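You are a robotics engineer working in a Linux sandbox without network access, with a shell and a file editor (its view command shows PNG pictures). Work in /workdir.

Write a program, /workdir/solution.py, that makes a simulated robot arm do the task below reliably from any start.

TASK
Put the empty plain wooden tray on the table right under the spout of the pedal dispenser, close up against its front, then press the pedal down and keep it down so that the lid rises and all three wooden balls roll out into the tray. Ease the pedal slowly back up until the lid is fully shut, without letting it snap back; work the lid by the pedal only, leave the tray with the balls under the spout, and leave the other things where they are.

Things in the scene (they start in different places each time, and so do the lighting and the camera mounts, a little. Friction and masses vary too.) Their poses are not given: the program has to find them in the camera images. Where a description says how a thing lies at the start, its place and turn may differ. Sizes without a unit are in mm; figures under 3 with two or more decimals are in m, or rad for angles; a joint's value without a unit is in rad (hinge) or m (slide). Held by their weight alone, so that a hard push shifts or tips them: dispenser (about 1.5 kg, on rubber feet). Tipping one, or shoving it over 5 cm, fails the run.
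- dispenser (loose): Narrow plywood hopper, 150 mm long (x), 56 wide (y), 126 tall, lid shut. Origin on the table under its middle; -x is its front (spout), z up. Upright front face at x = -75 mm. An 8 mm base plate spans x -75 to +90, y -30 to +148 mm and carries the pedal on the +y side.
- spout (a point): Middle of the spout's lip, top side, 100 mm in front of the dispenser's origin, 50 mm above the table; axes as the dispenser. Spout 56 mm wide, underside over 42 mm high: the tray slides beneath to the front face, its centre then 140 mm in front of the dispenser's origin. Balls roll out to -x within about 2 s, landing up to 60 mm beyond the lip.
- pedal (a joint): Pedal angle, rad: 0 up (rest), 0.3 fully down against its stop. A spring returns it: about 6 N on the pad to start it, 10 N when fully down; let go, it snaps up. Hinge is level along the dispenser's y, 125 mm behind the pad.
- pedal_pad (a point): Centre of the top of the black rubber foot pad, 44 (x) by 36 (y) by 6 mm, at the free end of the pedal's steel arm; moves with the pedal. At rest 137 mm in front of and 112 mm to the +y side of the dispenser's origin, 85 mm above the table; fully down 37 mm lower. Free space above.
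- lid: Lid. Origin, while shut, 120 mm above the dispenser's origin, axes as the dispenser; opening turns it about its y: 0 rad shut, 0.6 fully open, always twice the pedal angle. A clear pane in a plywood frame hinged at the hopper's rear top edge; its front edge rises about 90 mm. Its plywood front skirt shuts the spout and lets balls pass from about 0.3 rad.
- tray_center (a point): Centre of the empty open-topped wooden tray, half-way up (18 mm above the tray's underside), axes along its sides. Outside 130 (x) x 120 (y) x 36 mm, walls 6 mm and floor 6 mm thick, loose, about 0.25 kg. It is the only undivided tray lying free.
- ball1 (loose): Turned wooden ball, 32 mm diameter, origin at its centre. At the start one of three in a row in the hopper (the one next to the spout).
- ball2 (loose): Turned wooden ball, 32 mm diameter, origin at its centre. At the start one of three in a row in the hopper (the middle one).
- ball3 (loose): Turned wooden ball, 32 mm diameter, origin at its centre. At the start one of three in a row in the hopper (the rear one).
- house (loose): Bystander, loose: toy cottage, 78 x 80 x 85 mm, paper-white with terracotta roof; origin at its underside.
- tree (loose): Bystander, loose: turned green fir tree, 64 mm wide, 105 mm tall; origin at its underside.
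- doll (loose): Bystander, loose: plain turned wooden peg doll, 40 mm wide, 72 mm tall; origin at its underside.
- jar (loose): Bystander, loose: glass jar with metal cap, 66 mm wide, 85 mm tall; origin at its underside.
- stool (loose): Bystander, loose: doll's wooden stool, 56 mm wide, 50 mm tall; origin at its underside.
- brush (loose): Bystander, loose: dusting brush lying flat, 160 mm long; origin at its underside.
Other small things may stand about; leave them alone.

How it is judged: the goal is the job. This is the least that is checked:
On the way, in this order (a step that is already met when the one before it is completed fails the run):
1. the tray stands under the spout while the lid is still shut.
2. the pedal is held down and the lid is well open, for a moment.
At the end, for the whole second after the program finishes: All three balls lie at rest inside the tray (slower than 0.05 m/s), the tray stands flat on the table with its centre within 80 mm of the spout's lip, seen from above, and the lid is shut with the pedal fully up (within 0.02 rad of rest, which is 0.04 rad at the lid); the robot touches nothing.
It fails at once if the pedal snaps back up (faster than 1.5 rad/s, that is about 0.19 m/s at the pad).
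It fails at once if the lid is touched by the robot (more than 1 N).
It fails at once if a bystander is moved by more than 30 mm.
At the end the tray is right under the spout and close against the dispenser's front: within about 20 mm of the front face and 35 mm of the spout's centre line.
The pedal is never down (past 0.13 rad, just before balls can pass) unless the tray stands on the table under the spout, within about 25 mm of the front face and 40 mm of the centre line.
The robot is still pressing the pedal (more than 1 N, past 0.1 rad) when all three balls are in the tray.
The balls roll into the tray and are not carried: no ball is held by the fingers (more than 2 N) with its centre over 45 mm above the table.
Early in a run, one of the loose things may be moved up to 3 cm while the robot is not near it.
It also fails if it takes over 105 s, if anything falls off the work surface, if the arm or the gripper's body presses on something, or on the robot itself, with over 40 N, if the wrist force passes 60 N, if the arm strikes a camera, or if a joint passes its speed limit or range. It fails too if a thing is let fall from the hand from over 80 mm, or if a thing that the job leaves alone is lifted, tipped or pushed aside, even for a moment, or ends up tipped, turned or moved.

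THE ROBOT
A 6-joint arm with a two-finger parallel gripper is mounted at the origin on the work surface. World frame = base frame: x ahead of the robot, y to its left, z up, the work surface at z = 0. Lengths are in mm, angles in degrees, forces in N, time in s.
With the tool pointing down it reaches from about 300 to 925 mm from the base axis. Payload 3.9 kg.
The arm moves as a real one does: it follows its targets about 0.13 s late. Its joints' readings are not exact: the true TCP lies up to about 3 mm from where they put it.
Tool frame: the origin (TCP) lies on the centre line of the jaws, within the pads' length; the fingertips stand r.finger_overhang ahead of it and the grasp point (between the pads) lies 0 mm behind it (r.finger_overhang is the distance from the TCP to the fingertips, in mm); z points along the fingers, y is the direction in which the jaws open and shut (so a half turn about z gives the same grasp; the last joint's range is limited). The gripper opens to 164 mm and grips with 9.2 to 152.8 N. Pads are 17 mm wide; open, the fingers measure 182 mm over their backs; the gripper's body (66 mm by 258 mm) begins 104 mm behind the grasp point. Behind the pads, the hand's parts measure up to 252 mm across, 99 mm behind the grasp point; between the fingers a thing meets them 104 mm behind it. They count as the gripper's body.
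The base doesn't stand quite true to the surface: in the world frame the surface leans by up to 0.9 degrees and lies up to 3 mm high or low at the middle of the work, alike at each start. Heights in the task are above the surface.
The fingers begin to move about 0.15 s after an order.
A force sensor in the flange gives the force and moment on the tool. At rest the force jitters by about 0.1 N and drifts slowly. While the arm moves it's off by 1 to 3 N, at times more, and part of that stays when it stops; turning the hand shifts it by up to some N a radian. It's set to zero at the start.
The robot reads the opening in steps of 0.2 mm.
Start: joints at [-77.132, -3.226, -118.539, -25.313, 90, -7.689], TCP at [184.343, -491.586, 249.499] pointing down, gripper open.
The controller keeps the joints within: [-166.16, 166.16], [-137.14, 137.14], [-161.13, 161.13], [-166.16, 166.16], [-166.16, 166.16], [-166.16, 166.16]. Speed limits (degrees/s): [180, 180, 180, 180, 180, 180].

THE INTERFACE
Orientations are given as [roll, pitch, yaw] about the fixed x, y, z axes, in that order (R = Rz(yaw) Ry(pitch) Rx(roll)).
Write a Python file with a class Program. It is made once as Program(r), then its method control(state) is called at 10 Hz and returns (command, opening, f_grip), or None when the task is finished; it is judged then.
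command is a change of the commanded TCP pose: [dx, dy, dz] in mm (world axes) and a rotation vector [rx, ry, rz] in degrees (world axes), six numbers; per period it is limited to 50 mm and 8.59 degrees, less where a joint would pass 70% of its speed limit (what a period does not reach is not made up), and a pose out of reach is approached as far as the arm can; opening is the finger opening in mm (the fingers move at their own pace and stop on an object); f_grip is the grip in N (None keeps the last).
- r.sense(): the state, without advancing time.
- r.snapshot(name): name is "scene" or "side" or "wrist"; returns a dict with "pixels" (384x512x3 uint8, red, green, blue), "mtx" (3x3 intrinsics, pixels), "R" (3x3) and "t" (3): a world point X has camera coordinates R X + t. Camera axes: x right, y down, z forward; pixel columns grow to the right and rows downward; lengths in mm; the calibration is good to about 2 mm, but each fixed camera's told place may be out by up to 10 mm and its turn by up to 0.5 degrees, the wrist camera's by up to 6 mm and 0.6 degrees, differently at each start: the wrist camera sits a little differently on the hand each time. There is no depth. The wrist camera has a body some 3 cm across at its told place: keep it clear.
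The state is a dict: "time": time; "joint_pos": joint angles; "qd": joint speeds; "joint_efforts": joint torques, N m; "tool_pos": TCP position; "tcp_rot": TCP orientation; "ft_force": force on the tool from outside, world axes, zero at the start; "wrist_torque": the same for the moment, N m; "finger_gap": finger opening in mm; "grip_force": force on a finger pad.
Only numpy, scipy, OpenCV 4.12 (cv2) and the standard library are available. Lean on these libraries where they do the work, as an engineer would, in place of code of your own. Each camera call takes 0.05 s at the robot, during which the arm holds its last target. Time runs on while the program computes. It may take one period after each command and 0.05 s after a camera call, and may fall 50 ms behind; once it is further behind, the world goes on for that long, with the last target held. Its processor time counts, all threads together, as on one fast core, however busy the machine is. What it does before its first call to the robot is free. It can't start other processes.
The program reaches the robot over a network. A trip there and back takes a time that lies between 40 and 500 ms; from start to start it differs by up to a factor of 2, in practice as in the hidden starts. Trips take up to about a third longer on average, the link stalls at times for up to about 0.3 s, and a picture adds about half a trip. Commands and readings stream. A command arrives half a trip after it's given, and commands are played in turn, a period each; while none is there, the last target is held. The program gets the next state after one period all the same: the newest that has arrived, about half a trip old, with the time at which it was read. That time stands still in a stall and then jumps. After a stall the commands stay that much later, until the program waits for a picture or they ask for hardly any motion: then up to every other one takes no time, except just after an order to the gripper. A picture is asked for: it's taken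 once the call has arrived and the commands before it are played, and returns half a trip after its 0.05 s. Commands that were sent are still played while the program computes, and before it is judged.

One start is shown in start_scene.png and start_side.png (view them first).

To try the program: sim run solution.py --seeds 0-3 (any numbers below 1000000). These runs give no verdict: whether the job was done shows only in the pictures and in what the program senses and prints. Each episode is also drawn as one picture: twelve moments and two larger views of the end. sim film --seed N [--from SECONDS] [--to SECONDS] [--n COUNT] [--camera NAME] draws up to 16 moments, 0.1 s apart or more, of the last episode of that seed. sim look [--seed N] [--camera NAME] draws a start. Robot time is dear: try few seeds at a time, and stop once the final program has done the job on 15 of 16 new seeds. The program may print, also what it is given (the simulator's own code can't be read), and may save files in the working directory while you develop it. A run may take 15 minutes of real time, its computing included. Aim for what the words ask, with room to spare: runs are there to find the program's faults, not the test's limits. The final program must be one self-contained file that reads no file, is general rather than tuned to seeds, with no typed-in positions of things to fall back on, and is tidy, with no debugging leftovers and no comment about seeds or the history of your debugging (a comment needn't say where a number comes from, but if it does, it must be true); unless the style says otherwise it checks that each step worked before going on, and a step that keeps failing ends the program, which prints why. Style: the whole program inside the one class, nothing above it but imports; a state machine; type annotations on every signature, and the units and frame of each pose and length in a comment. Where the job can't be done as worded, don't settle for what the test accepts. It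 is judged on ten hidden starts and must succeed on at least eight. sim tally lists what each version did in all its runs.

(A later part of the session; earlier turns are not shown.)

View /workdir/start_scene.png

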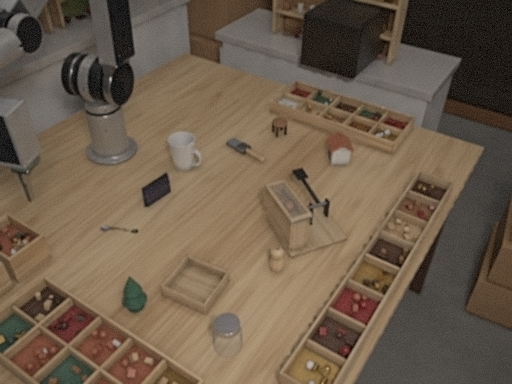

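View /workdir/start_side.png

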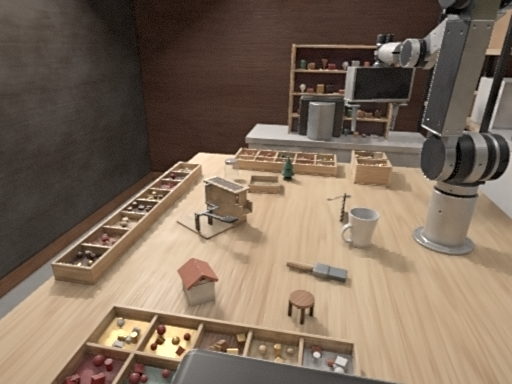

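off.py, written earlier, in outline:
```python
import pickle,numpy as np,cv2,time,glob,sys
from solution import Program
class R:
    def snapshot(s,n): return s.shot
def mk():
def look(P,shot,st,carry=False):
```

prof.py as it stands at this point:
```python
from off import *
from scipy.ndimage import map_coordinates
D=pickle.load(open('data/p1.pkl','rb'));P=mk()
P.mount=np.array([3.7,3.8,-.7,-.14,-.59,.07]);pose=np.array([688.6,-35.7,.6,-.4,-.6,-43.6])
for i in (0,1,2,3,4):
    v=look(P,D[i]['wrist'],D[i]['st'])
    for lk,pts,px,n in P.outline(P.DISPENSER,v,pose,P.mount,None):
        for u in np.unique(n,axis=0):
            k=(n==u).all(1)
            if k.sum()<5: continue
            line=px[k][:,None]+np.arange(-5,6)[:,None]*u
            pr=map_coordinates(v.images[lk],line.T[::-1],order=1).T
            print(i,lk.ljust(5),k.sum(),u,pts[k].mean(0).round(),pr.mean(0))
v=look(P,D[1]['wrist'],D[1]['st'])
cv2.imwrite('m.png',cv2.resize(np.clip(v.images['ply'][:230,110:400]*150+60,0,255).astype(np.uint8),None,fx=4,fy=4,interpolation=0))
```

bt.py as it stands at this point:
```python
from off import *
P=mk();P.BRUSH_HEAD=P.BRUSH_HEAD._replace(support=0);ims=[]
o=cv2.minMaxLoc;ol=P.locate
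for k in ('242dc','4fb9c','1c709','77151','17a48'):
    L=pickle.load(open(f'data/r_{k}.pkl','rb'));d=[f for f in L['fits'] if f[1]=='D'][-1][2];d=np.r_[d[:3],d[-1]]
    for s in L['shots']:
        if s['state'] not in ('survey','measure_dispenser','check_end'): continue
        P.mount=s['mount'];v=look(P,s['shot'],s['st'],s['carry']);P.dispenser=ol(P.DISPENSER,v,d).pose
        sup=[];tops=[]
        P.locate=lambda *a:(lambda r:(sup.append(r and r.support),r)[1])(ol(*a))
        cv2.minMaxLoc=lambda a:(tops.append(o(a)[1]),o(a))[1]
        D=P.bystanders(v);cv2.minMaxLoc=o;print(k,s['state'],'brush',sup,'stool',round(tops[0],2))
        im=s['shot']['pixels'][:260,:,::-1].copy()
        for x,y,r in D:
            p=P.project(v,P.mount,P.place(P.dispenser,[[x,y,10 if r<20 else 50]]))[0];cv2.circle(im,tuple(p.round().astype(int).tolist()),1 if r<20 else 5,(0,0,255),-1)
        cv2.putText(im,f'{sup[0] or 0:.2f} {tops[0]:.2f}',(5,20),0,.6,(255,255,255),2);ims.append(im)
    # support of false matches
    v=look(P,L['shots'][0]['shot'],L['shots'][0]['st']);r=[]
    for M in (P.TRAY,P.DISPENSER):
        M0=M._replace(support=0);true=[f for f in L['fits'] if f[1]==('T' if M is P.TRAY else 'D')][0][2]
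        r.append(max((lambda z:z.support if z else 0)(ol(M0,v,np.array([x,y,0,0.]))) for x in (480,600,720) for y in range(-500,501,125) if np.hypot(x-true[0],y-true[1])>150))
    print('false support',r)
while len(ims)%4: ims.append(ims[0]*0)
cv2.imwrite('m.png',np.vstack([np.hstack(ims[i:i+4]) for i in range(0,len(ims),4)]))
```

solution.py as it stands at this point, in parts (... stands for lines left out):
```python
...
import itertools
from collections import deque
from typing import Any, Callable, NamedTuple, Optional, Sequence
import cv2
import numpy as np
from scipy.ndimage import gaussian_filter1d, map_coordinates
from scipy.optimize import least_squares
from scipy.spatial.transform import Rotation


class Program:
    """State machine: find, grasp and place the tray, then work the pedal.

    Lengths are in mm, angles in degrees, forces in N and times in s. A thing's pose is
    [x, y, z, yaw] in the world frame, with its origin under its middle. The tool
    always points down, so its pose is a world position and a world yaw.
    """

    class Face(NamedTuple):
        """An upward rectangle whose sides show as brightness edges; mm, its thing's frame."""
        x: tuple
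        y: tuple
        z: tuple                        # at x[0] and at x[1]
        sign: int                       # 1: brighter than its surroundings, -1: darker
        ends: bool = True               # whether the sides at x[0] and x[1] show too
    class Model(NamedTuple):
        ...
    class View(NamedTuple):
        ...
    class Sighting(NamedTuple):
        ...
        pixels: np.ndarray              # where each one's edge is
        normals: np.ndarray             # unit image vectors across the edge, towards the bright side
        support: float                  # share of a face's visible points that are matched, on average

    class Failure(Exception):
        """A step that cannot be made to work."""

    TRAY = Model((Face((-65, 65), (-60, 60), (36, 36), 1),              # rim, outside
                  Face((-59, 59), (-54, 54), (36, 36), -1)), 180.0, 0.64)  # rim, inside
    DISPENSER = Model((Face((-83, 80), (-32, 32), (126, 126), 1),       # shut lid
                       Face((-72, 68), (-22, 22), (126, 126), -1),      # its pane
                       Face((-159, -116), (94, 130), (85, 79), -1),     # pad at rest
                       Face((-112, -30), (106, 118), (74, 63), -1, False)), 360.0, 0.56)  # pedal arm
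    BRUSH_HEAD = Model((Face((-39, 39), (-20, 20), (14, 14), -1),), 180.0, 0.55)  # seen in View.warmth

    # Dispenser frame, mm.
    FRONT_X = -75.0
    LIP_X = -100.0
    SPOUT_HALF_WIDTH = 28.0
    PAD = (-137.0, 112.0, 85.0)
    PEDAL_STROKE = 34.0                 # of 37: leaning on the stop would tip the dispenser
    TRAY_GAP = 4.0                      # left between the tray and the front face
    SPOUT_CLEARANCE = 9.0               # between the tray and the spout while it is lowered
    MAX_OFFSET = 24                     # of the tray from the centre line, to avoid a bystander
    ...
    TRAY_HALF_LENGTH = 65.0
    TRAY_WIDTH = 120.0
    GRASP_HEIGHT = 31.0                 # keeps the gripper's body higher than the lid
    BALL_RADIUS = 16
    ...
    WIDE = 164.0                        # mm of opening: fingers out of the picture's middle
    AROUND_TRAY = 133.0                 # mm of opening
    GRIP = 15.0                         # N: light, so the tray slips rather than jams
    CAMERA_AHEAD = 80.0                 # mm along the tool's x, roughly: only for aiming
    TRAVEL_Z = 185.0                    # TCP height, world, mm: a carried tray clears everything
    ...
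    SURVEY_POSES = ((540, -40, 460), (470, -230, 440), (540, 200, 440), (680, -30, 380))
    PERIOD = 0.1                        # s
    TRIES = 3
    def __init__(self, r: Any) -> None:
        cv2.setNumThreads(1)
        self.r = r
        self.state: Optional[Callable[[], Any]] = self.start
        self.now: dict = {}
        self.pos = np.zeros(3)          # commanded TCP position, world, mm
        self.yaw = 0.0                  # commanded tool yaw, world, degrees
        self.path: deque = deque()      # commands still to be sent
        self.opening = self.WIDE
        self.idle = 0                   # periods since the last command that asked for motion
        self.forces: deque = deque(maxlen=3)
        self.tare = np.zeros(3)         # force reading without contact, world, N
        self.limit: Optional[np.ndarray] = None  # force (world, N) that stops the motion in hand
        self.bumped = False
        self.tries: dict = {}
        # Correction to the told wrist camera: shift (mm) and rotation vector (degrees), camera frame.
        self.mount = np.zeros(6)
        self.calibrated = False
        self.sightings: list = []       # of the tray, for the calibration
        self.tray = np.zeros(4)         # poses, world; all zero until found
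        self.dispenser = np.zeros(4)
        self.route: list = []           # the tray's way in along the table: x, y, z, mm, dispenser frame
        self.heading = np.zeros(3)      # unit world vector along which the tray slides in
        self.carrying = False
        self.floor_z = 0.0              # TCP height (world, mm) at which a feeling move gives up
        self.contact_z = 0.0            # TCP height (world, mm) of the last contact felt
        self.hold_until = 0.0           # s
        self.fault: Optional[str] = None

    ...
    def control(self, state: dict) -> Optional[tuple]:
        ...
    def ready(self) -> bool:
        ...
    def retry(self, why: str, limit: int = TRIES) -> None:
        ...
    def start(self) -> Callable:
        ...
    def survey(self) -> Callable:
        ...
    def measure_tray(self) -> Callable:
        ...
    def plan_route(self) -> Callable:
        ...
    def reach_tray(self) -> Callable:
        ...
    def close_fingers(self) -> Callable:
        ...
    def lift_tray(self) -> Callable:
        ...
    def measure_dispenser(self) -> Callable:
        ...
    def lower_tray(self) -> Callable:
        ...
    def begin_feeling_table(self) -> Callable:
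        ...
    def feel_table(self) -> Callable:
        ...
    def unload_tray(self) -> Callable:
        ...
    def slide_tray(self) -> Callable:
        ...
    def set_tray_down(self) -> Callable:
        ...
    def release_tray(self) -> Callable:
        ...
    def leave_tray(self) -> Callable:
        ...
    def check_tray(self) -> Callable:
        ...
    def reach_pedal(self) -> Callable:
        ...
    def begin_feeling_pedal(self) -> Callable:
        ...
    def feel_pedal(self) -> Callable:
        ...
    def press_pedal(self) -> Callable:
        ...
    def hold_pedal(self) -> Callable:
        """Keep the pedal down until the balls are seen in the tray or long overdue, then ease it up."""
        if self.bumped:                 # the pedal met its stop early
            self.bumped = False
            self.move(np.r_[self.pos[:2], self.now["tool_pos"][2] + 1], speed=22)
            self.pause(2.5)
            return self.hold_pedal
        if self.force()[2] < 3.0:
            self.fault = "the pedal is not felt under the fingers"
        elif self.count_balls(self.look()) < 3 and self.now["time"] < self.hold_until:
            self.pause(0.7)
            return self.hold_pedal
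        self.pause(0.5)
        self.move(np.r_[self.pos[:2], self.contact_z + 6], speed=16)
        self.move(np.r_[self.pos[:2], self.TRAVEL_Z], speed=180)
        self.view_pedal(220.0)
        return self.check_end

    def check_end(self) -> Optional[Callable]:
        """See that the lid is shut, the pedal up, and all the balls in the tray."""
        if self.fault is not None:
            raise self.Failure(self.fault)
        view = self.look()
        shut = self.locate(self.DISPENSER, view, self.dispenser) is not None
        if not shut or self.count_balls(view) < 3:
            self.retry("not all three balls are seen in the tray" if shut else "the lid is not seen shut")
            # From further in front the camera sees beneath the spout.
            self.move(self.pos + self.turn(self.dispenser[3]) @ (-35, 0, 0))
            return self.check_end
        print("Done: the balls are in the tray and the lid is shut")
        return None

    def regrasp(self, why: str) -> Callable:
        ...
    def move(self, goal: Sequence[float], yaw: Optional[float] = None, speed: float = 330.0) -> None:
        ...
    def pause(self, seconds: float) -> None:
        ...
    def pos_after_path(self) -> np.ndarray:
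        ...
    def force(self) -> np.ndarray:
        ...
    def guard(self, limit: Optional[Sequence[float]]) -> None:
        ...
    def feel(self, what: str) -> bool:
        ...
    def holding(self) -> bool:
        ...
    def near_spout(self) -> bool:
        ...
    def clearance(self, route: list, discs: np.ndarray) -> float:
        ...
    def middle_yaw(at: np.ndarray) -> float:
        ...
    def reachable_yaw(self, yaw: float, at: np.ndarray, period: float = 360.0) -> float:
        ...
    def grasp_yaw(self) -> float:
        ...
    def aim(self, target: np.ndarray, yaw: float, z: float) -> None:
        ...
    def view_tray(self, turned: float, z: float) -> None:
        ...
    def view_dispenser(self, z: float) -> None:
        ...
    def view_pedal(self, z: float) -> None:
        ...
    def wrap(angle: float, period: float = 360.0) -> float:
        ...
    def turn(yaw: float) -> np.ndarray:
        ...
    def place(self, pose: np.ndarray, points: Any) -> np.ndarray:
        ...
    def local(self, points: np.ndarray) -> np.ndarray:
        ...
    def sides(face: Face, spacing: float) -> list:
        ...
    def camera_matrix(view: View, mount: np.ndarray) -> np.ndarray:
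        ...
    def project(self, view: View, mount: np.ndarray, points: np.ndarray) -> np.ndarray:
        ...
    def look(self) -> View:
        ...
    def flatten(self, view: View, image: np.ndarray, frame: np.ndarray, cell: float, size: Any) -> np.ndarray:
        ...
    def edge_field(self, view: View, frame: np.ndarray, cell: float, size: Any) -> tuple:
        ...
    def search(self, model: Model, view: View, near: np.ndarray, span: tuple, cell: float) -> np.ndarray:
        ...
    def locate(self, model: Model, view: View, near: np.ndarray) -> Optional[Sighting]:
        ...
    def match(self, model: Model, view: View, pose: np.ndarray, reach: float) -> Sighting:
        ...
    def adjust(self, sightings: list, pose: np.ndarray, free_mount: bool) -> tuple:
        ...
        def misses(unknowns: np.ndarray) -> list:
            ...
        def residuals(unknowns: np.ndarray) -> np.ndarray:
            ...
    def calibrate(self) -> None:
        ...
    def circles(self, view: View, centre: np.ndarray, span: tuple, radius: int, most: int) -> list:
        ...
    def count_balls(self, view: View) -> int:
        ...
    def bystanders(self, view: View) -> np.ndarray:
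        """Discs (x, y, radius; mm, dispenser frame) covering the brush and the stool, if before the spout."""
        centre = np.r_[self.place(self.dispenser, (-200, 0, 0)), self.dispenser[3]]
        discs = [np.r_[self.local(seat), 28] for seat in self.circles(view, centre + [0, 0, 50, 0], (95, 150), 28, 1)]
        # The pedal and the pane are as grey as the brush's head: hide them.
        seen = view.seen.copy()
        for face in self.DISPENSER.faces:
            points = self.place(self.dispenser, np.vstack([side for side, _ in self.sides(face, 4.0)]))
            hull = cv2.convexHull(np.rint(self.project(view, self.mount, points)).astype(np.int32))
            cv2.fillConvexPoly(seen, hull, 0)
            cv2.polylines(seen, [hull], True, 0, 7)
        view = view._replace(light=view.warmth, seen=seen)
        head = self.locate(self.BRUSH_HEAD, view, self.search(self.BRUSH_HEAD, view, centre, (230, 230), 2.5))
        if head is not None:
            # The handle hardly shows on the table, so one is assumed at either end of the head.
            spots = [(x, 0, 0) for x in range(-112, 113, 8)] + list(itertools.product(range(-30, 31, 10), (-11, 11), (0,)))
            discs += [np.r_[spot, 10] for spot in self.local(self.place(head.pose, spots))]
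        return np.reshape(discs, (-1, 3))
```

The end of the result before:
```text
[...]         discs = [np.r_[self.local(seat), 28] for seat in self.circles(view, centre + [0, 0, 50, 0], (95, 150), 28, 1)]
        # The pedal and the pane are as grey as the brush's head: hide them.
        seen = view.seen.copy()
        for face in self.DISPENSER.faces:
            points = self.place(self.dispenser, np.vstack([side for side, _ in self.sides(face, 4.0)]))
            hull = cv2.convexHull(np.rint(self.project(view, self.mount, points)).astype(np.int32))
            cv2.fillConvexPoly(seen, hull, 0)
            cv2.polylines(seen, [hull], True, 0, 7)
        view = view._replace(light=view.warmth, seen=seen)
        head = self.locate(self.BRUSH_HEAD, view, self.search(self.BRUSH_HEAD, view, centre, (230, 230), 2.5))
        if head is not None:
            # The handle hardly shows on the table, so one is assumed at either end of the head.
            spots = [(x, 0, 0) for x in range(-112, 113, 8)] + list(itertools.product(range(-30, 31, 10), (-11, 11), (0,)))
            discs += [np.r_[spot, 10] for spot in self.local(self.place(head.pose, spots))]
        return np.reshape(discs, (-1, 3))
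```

```bash
cd /workdir; python3 - <<'E'
s=open('solution.py').read()
def rep(a,b):
    global s
    assert s.count(a)==1,a
    s=s.replace(a,b)
rep('''        elif self.count_balls(self.look()) < 3 and self.now["time"] < self.hold_until:
            self.pause(0.7)
            return self.hold_pedal
''','''        else:
            self.balls = self.count_balls(self.look())
            if self.balls < 3 and self.now["time"] < self.hold_until:
                self.pause(0.7)
                return self.hold_pedal
''')
rep("if not shut or self.count_balls(view) < 3:","if not shut or max(self.balls, self.count_balls(view)) < 3:")
rep("        self.fault: Optional[str] = None","        self.balls = 0                  # seen in the tray while the pedal was down\n        self.fault: Optional[str] = None  # reported once the hand has backed away")
rep('''        discs = [np.r_[self.local(seat), 28] for seat in self.circles(view, centre + [0, 0, 50, 0], (95, 150), 28, 1)]
''','''        seats = self.circles(view, centre + [0, 0, self.STOOL_HEIGHT, 0], (95, 150), self.STOOL_RADIUS, 1)
        discs = [np.r_[self.local(seat), self.STOOL_RADIUS] for seat in seats]
''')
rep('''            spots = [(x, 0, 0) for x in range(-112, 113, 8)] + list(itertools.product(range(-30, 31, 10), (-11, 11), (0,)))
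''','''            spots = [(x, 0, 0) for x in range(-112, 113, 8)]            # mm, the head's frame
            spots += itertools.product(range(-30, 31, 10), (-11, 11), (0,))
''')
rep("    # Hand.\n","    # Stool, mm.\n    STOOL_RADIUS = 28\n    STOOL_HEIGHT = 50.0\n    # Hand.\n")
rep('''    TRAY = Model((Face((-65, 65), (-60, 60), (36, 36), 1),              # rim, outside
                  Face((-59, 59), (-54, 54), (36, 36), -1)), 180.0, 0.64)  # rim, inside''',
'''    TRAY = Model((Face((-65, 65), (-60, 60), (36, 36), 1),              # rim, outside
                  Face((-59, 59), (-54, 54), (36, 36), -1)),            # rim, inside
                 period=180.0, support=0.64)''')
rep('''-1, False)), 360.0, 0.56)  # pedal arm
    BRUSH_HEAD = Model((Face((-39, 39), (-20, 20), (14, 14), -1),), 180.0, 0.55)  # seen in View.warmth''',
'''-1, False)),  # pedal arm
                      period=360.0, support=0.56)
    BRUSH_HEAD = Model((Face((-39, 39), (-20, 20), (14, 14), -1),),     # as it shows in View.warmth
                       period=180.0, support=0.55)''')
rep('''with its origin under its middle. The tool
    always points down, so its pose is a world position and a world yaw.
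''','''with its origin under its middle. The tool always points down,
    so its pose is a world position and a world yaw.

    Each state is a method that queues some motion and returns the next state, or None at the end.
''')
open('solution.py','w').write(s)
E
sed -n 300,525p solution.py; cat solution.py devtail.py > dev.py; sim run dev.py --seeds 100-105 | tee o.txt | grep -v drawn; python3 rep.py o.txt | grep -v '^=='
```

View /workdir/m.png

```text

    def lower_tray(self) -> Callable:
        table_z = self.dispenser[2] + self.GRASP_HEIGHT
        self.floor_z = table_z - 16
        self.guard((0, 0, 8))
        self.move(np.r_[self.pos[:2], table_z + 30], speed=130)
        self.move(np.r_[self.pos[:2], table_z + 6], speed=30)
        return self.begin_feeling_table

    def begin_feeling_table(self) -> Callable:
        if self.bumped:
            self.bumped = False
            self.fault = "something stands in the tray's way down to the table"
            self.move(np.r_[self.pos[:2], self.TRAVEL_Z], speed=150)
            return self.check_end
        self.guard(None)
        return self.feel_table

    def feel_table(self) -> Callable:
        return self.unload_tray if self.feel("the table") else self.feel_table

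    def unload_tray(self) -> Callable:
        """Raise the tray a hair off the table."""
        self.move(np.r_[self.pos[:2], self.contact_z + 1.5], speed=20)
        return self.slide_tray

    def slide_tray(self) -> Callable:
        """Pass the tray beneath the spout, up to the front face."""
        spots = self.place(self.dispenser, self.route)
        self.heading = (spots[1] - spots[0]) / np.linalg.norm(spots[1] - spots[0])
        self.guard(-6 * self.heading)
        for spot in spots[1:]:
            self.move(np.r_[spot[:2], self.pos[2]], speed=25)
        return self.set_tray_down

    def set_tray_down(self) -> Callable:
        if self.bumped:
            self.bumped = False
            self.move(self.now["tool_pos"] - 2 * self.heading, speed=20)
        self.move(np.r_[self.pos_after_path()[:2], self.contact_z], speed=15)
        return self.release_tray

    def release_tray(self) -> Callable:
        self.opening = self.AROUND_TRAY
        self.hold_until = self.now["time"] + 3.0
        return self.leave_tray

    def leave_tray(self) -> Callable:
        """Once the fingers are open, rise and turn the hand lengthwise to the dispenser."""
        if self.now["finger_gap"] < self.opening - 2:
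            if self.now["time"] < self.hold_until:
                return self.leave_tray
            raise self.Failure("the fingers do not open")
        self.carrying = False
        self.tray = np.r_[self.pos[:2], self.dispenser[2:]]
        self.move(np.r_[self.pos[:2], self.TRAVEL_Z], speed=180)
        self.view_pedal(220.0)
        return self.check_tray

    def check_tray(self) -> Callable:
        """See that the tray stands under the spout, and bring the shut fingers over the pad."""
        view = self.look()
        dispenser = self.locate(self.DISPENSER, view, self.dispenser)
        tray = self.locate(self.TRAY._replace(support=0.5), view, self.tray)  # the spout hides part of it
        if dispenser is None or tray is None:
            self.retry("the tray is not recognised under the spout")
            self.view_pedal(self.pos[2] + 40)
            return self.check_tray
        self.dispenser, self.tray = dispenser.pose, tray.pose
        x, y = self.local(self.tray[:3])
        gap = self.FRONT_X - self.TRAY_HALF_LENGTH - x
        print(f"Tray: {gap:.1f} mm from the front face, {y:.1f} mm off the centre line")
        if gap > 12 or abs(y) > self.MAX_OFFSET + 5:
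            self.retry("the tray is not close under the spout")
            self.opening = self.AROUND_TRAY
            self.move(np.r_[self.tray[:2], self.TRAVEL_Z], self.grasp_yaw())
            return self.reach_tray
        self.opening = 0.0
        pad = self.place(self.dispenser, self.PAD)
        self.move(np.r_[pad[:2], self.TRAVEL_Z])
        self.hold_until = self.now["time"] + 6.0
        return self.reach_pedal

    # ------------------------------------------------------------------ states: the pedal

    def reach_pedal(self) -> Callable:
        if self.now["finger_gap"] > 30:
            if self.now["time"] < self.hold_until:
                return self.reach_pedal
            raise self.Failure("the fingers do not shut")
        touch_z = self.place(self.dispenser, self.PAD)[2] + self.r.finger_overhang
        self.floor_z = touch_z - 16
        self.move(np.r_[self.pos[:2], touch_z + 7], speed=110)
        return self.begin_feeling_pedal

    def begin_feeling_pedal(self) -> Callable:
        self.guard(None)
        return self.feel_pedal

    def feel_pedal(self) -> Callable:
        return self.press_pedal if self.feel("the pedal") else self.feel_pedal

    def press_pedal(self) -> Callable:
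        """Push the pad straight down: its arc strays only a millimetre from the vertical."""
        self.limit = np.array([0, 0, 13.5])
        self.move(np.r_[self.pos[:2], self.contact_z - self.PEDAL_STROKE], speed=22)
        self.pause(2.5)
        self.hold_until = self.now["time"] + 9.0
        return self.hold_pedal

    def hold_pedal(self) -> Callable:
        """Keep the pedal down until the balls are seen in the tray or long overdue, then ease it up."""
        if self.bumped:                 # the pedal met its stop early
            self.bumped = False
            self.move(np.r_[self.pos[:2], self.now["tool_pos"][2] + 1], speed=22)
            self.pause(2.5)
            return self.hold_pedal
        if self.force()[2] < 3.0:
            self.fault = "the pedal is not felt under the fingers"
        else:
            self.balls = self.count_balls(self.look())
            if self.balls < 3 and self.now["time"] < self.hold_until:
                self.pause(0.7)
                return self.hold_pedal
        self.pause(0.5)
        self.move(np.r_[self.pos[:2], self.contact_z + 6], speed=16)
        self.move(np.r_[self.pos[:2], self.TRAVEL_Z], speed=180)
        self.view_pedal(220.0)
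        return self.check_end

    def check_end(self) -> Optional[Callable]:
        """See that the lid is shut, the pedal up, and all the balls in the tray."""
        if self.fault is not None:
            raise self.Failure(self.fault)
        view = self.look()
        shut = self.locate(self.DISPENSER, view, self.dispenser) is not None
        if not shut or max(self.balls, self.count_balls(view)) < 3:
            self.retry("not all three balls are seen in the tray" if shut else "the lid is not seen shut")
            # From further in front the camera sees beneath the spout.
            self.move(self.pos + self.turn(self.dispenser[3]) @ (-35, 0, 0))
            return self.check_end
        print("Done: the balls are in the tray and the lid is shut")
        return None

    def regrasp(self, why: str) -> Callable:
        """Let go, rise, and measure the tray again."""
        self.retry(why)
        self.bumped = False
        self.opening = self.AROUND_TRAY
        self.pause(0.8)
        self.move(np.r_[self.pos[:2], self.TRAVEL_Z], speed=150)
        self.view_tray(0.0, 220.0)
        return self.measure_tray

    # ------------------------------------------------------------------ motion and touch

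    def move(self, goal: Sequence[float], yaw: Optional[float] = None, speed: float = 330.0) -> None:
        """Queue a smooth straight move to `goal` (world, mm) and `yaw`; `speed` is its peak, mm/s."""
        step = np.zeros(6)
        step[:3] = np.asarray(goal, float) - self.pos_after_path()
        if yaw is not None:
            step[5] = yaw - self.yaw - sum(command[5] for command in self.path)
        cruise = max(np.linalg.norm(step[:3]) / speed, abs(step[5]) / 75.0) / self.PERIOD
        ramp = 4 if speed > 60 else 2   # periods
        count = int(np.ceil(cruise)) + ramp
        shares = np.minimum(np.minimum(np.arange(1, count + 1), np.arange(count, 0, -1)), ramp + 1)
        self.path.extend(np.outer(shares / shares.sum(), step))

    def pause(self, seconds: float) -> None:
        self.path.extend(np.zeros((round(seconds / self.PERIOD), 6)))

    def pos_after_path(self) -> np.ndarray:
        """TCP position (world, mm) once the queued commands are played."""
        return self.pos + sum((command[:3] for command in self.path), np.zeros(3))

    def force(self) -> np.ndarray:
        """Contact force on the tool, world axes, N."""
        return self.forces[-1] - self.tare

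    def guard(self, limit: Optional[Sequence[float]]) -> None:
        """Zero the force, and drop the coming motion should it pass the vector `limit` (world, N)."""
        self.tare = np.mean(self.forces, axis=0)
        self.limit = None if limit is None else np.asarray(limit, float)
        self.bumped = False

    def feel(self, what: str) -> bool:
        """Creep down until touch; the target never leads the reading by much, whatever the lag."""
        z = float(self.now["tool_pos"][2])
        if self.force()[2] > 3.5:
            self.contact_z = z
            return True
        if z < self.floor_z:
            raise self.Failure(f"{what} is not felt where it should be")
        step = np.clip(self.pos[2] - (z - 2.0), 0.0, 0.6)
        self.path.append(np.array([0, 0, -step, 0, 0, 0]))
        return False

    def holding(self) -> bool:
        return abs(self.now["finger_gap"] - self.TRAY_WIDTH) < 4 and self.now["grip_force"] > self.GRIP / 2

    def near_spout(self) -> bool:
        """Whether the tray may reach beneath the spout."""
        x, y = self.local(self.tray[:3])
        return -168 < x < -120 and abs(y) < 92

    def clearance(self, route: list, discs: np.ndarray) -> float:
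        """Least gap (mm) between the tray or the fingers along `route` and `discs` (see `bystanders`)."""
        low, high = np.min(route, axis=0)[:2], np.max(route, axis=0)[:2]
        gaps = [np.linalg.norm(discs[:, :2] - np.clip(discs[:, :2], low - half, high + half), axis=1) - discs[:, 2]
                for half in ((self.TRAY_HALF_LENGTH, self.TRAY_WIDTH / 2), (10, self.AROUND_TRAY / 2 + 10))]
        return float(np.min(gaps, initial=np.inf))

    @staticmethod
    def middle_yaw(at: np.ndarray) -> float:
        """Tool yaw with the last joint about mid-range when the TCP is at `at` (world, mm)."""
        return float(np.degrees(np.arctan2(at[1], at[0]))) - 7.0

    def reachable_yaw(self, yaw: float, at: np.ndarray, period: float = 360.0) -> float:
        """Of the yaws equal to `yaw`, the one nearest mid-range of the last joint at `at` (world, mm)."""
        middle = self.middle_yaw(at)
        return middle + self.wrap(yaw - middle, period)

    def grasp_yaw(self) -> float:
        """Tool yaw that puts the jaws across the tray's width."""
        return self.reachable_yaw(self.tray[3], self.tray, 180.0)

seed 100: ran (61.88 s, 1.43 s of it while the program computed)
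  peaks (forces smoothed over 0.04 s; joint_speed as a share of its limit): {'wrist_N': 15.59, 'joint_speed': 0.47}
  printed:
    Tray: 5.9 mm from the front face, -14.3 mm off the centre line
    Done: the balls are in the tray and the lid is shut
    route [(-148.0, -97.0, 0), (-148.0, -16, 0), (-144.0, -16, 0)]
    log 51132
seed 101: ran (67.78 s, 1.57 s of it while the program computed)
  peaks (forces smoothed over 0.04 s; joint_speed as a share of its limit): {'wrist_N': 16.22, 'joint_speed': 0.46}
  printed:
    Tray: 4.8 mm from the front face, 0.9 mm off the centre line
    Done: the balls are in the tray and the lid is shut
    route [(-148.0, -97.0, 0), (-148.0, 0, 0), (-144.0, 0, 0)]
    log 6e7be
seed 102: ran (15.82 s, 1.03 s of it while the program computed)
  peaks (forces smoothed over 0.04 s; joint_speed as a share of its limit): {'wrist_N': 1.67, 'joint_speed': 0.46}
  printed:
    Stopped: a bystander lies where the tray has to stand, and may not be moved
    route [(-174.0, 0, 0), (-144.0, 0, 0)]
    log 189da
seed 103: ran (61.45 s, 1.45 s of it while the program computed)
  peaks (forces smoothed over 0.04 s; joint_speed as a share of its limit): {'wrist_N': 20.19, 'joint_speed': 0.47}
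  printed:
    Tray: 4.6 mm from the front face, 1.3 mm off the centre line
    Done: the balls are in the tray and the lid is shut
    route [(-174.0, 0, 0), (-144.0, 0, 0)]
    log fa2af
seed 104: ran (61.44 s, 1.41 s of it while the program computed)
  peaks (forces smoothed over 0.04 s; joint_speed as a share of its limit): {'wrist_N': 18.35, 'joint_speed': 0.47}
  printed:
    Tray: 5.5 mm from the front face, 0.8 mm off the centre line
    Done: the balls are in the tray and the lid is shut
    route [(-174.0, 0, 0), (-144.0, 0, 0)]
    log a12a8
seed 105: ran (65.37 s, 1.32 s of it while the program computed)
  peaks (forces smoothed over 0.04 s; joint_speed as a share of its limit): {'wrist_N': 14.86, 'joint_speed': 0.47}
  printed:
    Tray: 4.9 mm from the front face, 1.8 mm off the centre line
    Done: the balls are in the tray and the lid is shut
    route [(-174.0, 0, 0), (-144.0, 0, 0)]
    log 86d50
6 run
0D [659.  147.2  -1.1 347.5] 0.98 | 0T [ 590.5 -216.9   -3.3  179. ] 0.98 | 1T [ 602.8 -199.3   -2.9  179.1] 0.99 | 2T [ 606.3 -194.4   -3.8  179.1] 0.94 | 3T [ 602.7 -199.1   -3.1  179.1] 0.96 | 4D [660.2 146.5   1.7 347.5] 0.89 | 4B [351.1 234.8   0.7  10.3] 0.83 | 5T [ 606.9 -198.6   -2.2  179.1] 0.96 | 6D [659.7 146.4   0.9 347.2] 0.83 | 7D [660.5 146.    1.8 347.5] 0.83 | 7B [514.9 163.7  -3.3 347.2] 0.90 | 9D [660.4 146.1   1.8 347.6] 0.83
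cal [(array([ 606.85, -198.57,   -2.46,  179.18]), array([0.25, 4.19, 1.99, 0.06, 0.04, 0.1 ]), np.float64(0.2420708682722644))]
F(xy,z) {'close_fingers': (1.2, 1.1), 'begin_feeling_table': (0.8, 0.9), 'slide_tray': (6.0, 18.4), 'set_tray_down': (0.8, 0.3), 'release_tray': (1.9, 2.2), 'hold_pedal': (7.8, 9.8)}
table felt -1.8 pad felt 0.9 stroke 33.0
check_tray [0.29, 0.24, 0.21] hold_pedal [0.57, 0.53, 0.41] 
0D [650.3  78.4   1.3 346.6] 0.97 | 0T [ 588.3 -361.8   -4.5  169.4] 0.96 | 1T [ 564.9 -359.7   -3.   169.6] 0.98 | 2T [ 569.5 -355.8   -4.4  169.5] 0.97 | 3T [ 565.1 -360.    -3.   169.4] 0.94 | 4D [654.7  79.4   2.5 346.5] 0.89 | 4B [322.7 219.    0.1 167.6] 1.00 | 5T [ 569.4 -360.1   -2.1  169.4] 0.96 | 6D [654.6  79.4   2.5 346.5] 0.91 | 7D [654.9  78.7   2.4 346.6] 0.92 | 7B [514.2 113.2  -2.2 346.9] 0.86 | 9D [654.8  78.9   2.5 346.8] 0.95
cal [(array([ 569.28, -360.  ,   -2.55,  169.55]), array([ 0.93,  2.24,  1.77, -0.23, -0.05,  0.03]), np.float64(0.2927419388253512))]
F(xy,z) {'close_fingers': (1.2, 1.6), 'begin_feeling_table': (0.8, 1.8), 'slide_tray': (4.6, 18.0), 'set_tray_down': (1.0, 0.5), 'release_tray': (2.2, 4.6), 'hold_pedal': (6.4, 9.4)}
table felt -1.4 pad felt 0.8 stroke 33.1
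check_tray [0.3, 0.26, 0.25] hold_pedal [0.62, 0.58, 0.54] 
0D [623.  114.5  -6.7 342.8] 0.99 | 0T [ 692.3 -147.    -6.1   15.5] 1.00 | 1T [ 670.4 -149.6   -8.3   15.4] 0.97 | 2T [ 668.2 -151.8   -8.2   15.4] 0.98 | 3T [ 669.8 -149.6   -8.3   15.4] 0.98 | 4D [619.5 115.   -3.  342.6] 0.89 | 4B [343.2 216.5  -0.  152. ] 0.83
cal [(array([ 667.96, -149.89,   -5.44,   15.31]), array([-0.06, -0.62,  3.07,  0.31,  0.06, -0.05]), np.float64(0.26734359202671387))]
F(xy,z) {'close_fingers': (), 'begin_feeling_table': (), 'slide_tray': (), 'set_tray_down': (), 'release_tray': (), 'hold_pedal': ()}

0D [643.6  10.   -2.9  14.8] 0.97 | 0T [ 427.7 -158.6   -6.2    9.9] 0.89 | 1T [ 417.1 -172.8   -6.2    9.5] 0.93 | 2T [ 416.6 -165.7   -6.     9.9] 0.91 | 3T [ 417.2 -172.7   -5.4    9.7] 0.88 | 4D [647.7  11.6  -0.3  14.7] 0.87 | 5T [ 420.5 -169.2   -1.8    9.9] 0.92 | 6D [648.1  11.9  -1.1  14.7] 0.89 | 7D [648.2  12.1   0.3  14.9] 0.75 | 7B [508.1 -23.8  -3.3  14.8] 0.78 | 14D [648.4  12.2   0.   14.9] 0.79
cal [(array([ 420.48, -168.91,   -4.06,    9.8 ]), array([ 2.94,  2.46,  2.68, -0.13,  0.04,  0.04]), np.float64(0.2547986327013688))]
F(xy,z) {'close_fingers': (0.7, 1.5), 'begin_feeling_table': (1.1, 1.7), 'slide_tray': (5.8, 21.1), 'set_tray_down': (0.8, 0.9), 'release_tray': (0.9, 0.6), 'hold_pedal': (7.4, 9.9)}
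table felt -0.5 pad felt -1.2 stroke 33.4
check_tray [0.26, 0.25, 0.23] hold_pedal [0.54, 0.46, 0.37] hold_pedal [0.54, 0.47, 0.37] hold_pedal [0.54, 0.47, 0.37] hold_pedal [0.54, 0.47, 0.37] hold_pedal [0.54, 0.47, 0.36] hold_pedal [0.54, 0.46, 0.37] 
0D [672.3 159.2   0.   13. ] 0.99 | 0T [ 498.8 -174.5   -2.9    3.8] 0.99 | 1T [ 478.  -189.6   -2.7    3.9] 0.97 | 2T [ 480.9 -186.7   -3.     3.9] 0.99 | 3T [ 477.9 -189.6   -2.2    3.9] 0.97 | 4D [673.2 158.2   1.2  12.4] 0.87 | 4B [312.1 235.    0.1 178.9] 1.00 | 5T [ 480.7 -189.7   -2.2    3.9] 0.97 | 6D [673.  158.1   1.4  12.3] 0.86 | 7D [673.9 158.5   1.6  12.6] 0.89 | 7B [531.8 127.5  -1.6  12.3] 0.84 | 9D [674.  158.6   1.7  12.6] 0.87
cal [(array([ 480.88, -189.66,   -1.91,    3.89]), array([-0.03,  2.68,  1.47,  0.  , -0.03, -0.02]), np.float64(0.14879984220424028))]
F(xy,z) {'close_fingers': (0.6, 1.2), 'begin_feeling_table': (0.8, 1.5), 'slide_tray': (6.4, 20.5), 'set_tray_down': (1.1, 0.5), 'release_tray': (0.6, -0.1), 'hold_pedal': (7.3, 9.7)}
table felt -0.5 pad felt 0.3 stroke 33.2
check_tray [0.29, 0.24, 0.22] hold_pedal [0.62, 0.49, 0.46] 
0D [698.6 118.5   1.7 345.4] 0.99 | 0T [ 599.8 -311.8   -3.9   19.7] 0.95 | 1T [ 610.4 -290.4   -1.6   20. ] 0.92 | 2T [ 604.1 -288.5   -2.    20.1] 0.83 | 3T [ 610.  -290.5   -1.9   20. ] 0.84 | 4D [697.6 122.5   2.1 345.1] 0.93 | 5T [ 608.2 -286.4   -2.4   20. ] 0.91 | 6D [697.5 122.5   2.2 345.1] 0.95 | 7D [697.9 121.7   3.  345.5] 0.92 | 7B [558.1 159.8  -0.9 345.1] 0.85 | 9D [697.7 121.9   3.2 345.5] 0.92
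cal [(array([ 608.06, -286.48,   -1.3 ,   20.07]), array([3.89, 0.71, 0.85, 0.21, 0.07, 0.05]), np.float64(0.2369775940799771))]
F(xy,z) {'close_fingers': (1.1, 1.8), 'begin_feeling_table': (0.9, 1.4), 'slide_tray': (4.7, 17.1), 'set_tray_down': (1.5, 0.1), 'release_tray': (0.8, 0.4), 'hold_pedal': (7.7, 10.4)}
table felt -0.6 pad felt 1.6 stroke 33.0
check_tray [0.4, 0.25, 0.24] hold_pedal [0.5, 0.47, 0.46]
```

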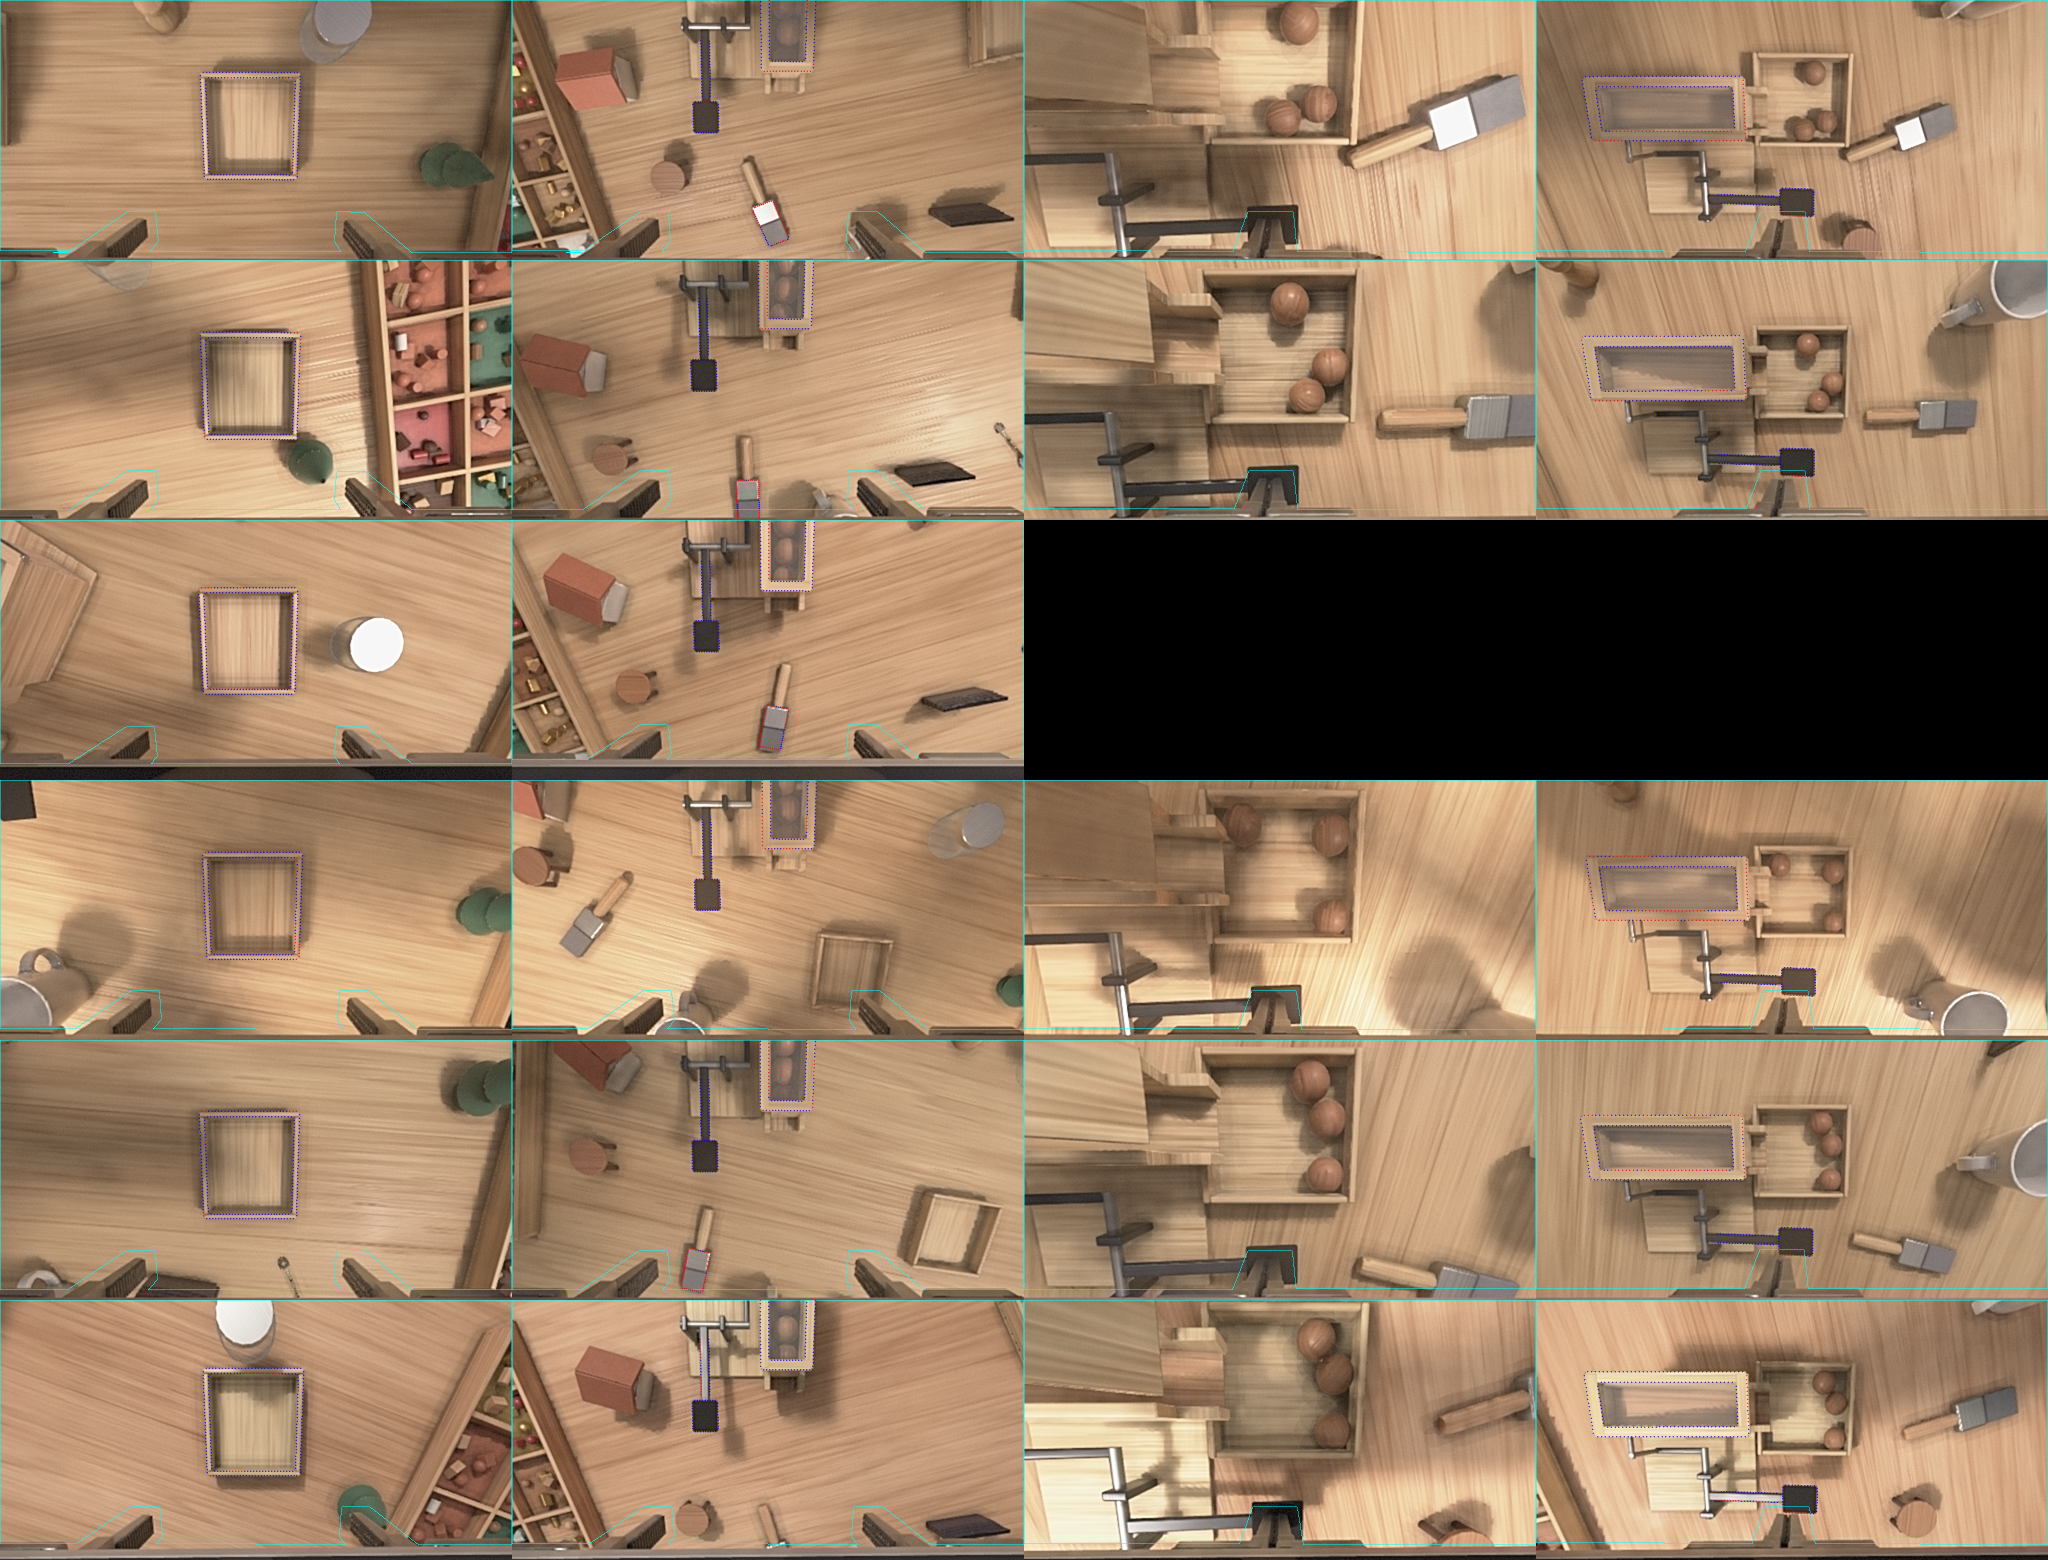

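```bash
cd /workdir; cat > nb.py <<'E'
from off import *
P=mk();o=cv2.minMaxLoc;ims=[]
items=[]
for f in sorted(glob.glob('data/r_*')):
    L=pickle.load(open(f,'rb'))
    if 'cal' not in L: continue
    i=[i for i,s in enumerate(L['shots']) if s['state']=='measure_tray'][-1];s=L['shots'][i]
    items.append((s['shot'],s['st'],s['mount'],[x for x in L['fits'] if x[0]==i][0][2]))
D=pickle.load(open('data/q_79194.pkl','rb'));items.append((D[0]['wrist'],D[0]['st'],np.zeros(6),np.array([617.7,-149.8,-1,146.8])))
D=pickle.load(open('data/p1.pkl','rb'));items.append((D[1]['wrist'],D[1]['st'],np.zeros(6),np.array([740,-100,0,0.])))
for f in ('49008','69052','92374'):
    D=pickle.load(open(f'data/q_{f}.pkl','rb'));items.append((D[1]['wrist'],D[1]['st'],np.zeros(6),np.array([700,-80,0,0.])))
for shot,st,m,t in items:
    P.mount=m;v=look(P,shot,st);im=shot['pixels'][:260,:,::-1].copy();im[v.gaudy[:260]]//=np.array([1,2,1],np.uint8);txt=''
    for r,z,c in ((33,85,(255,0,0)),(20,12,(0,255,0)),(13,59,(0,0,255))):
        tops=[];cv2.minMaxLoc=lambda a:(tops.append(o(a)[1]),(0,1,0,o(a)[3]))[1]
        f=P.circles(v,t+[0,0,z,0],(140,140),r,1);cv2.minMaxLoc=o
        cv2.circle(im,tuple(P.project(v,m,np.array(f))[0].round().astype(int).tolist()),4,c,-1);txt+=f'{tops[0]:.2f} '
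    cv2.putText(im,txt,(5,20),0,.7,(255,255,255),2);ims.append(im[:,60:460].copy());cv2.putText(ims[-1],txt,(5,250),0,.7,(255,255,255),2)
while len(ims)%5: ims.append(ims[0]*0)
cv2.imwrite('m.png',np.vstack([np.hstack(ims[i:i+5]) for i in range(0,len(ims),5)]))
E
python3 nb.py
```

View /workdir/m.png

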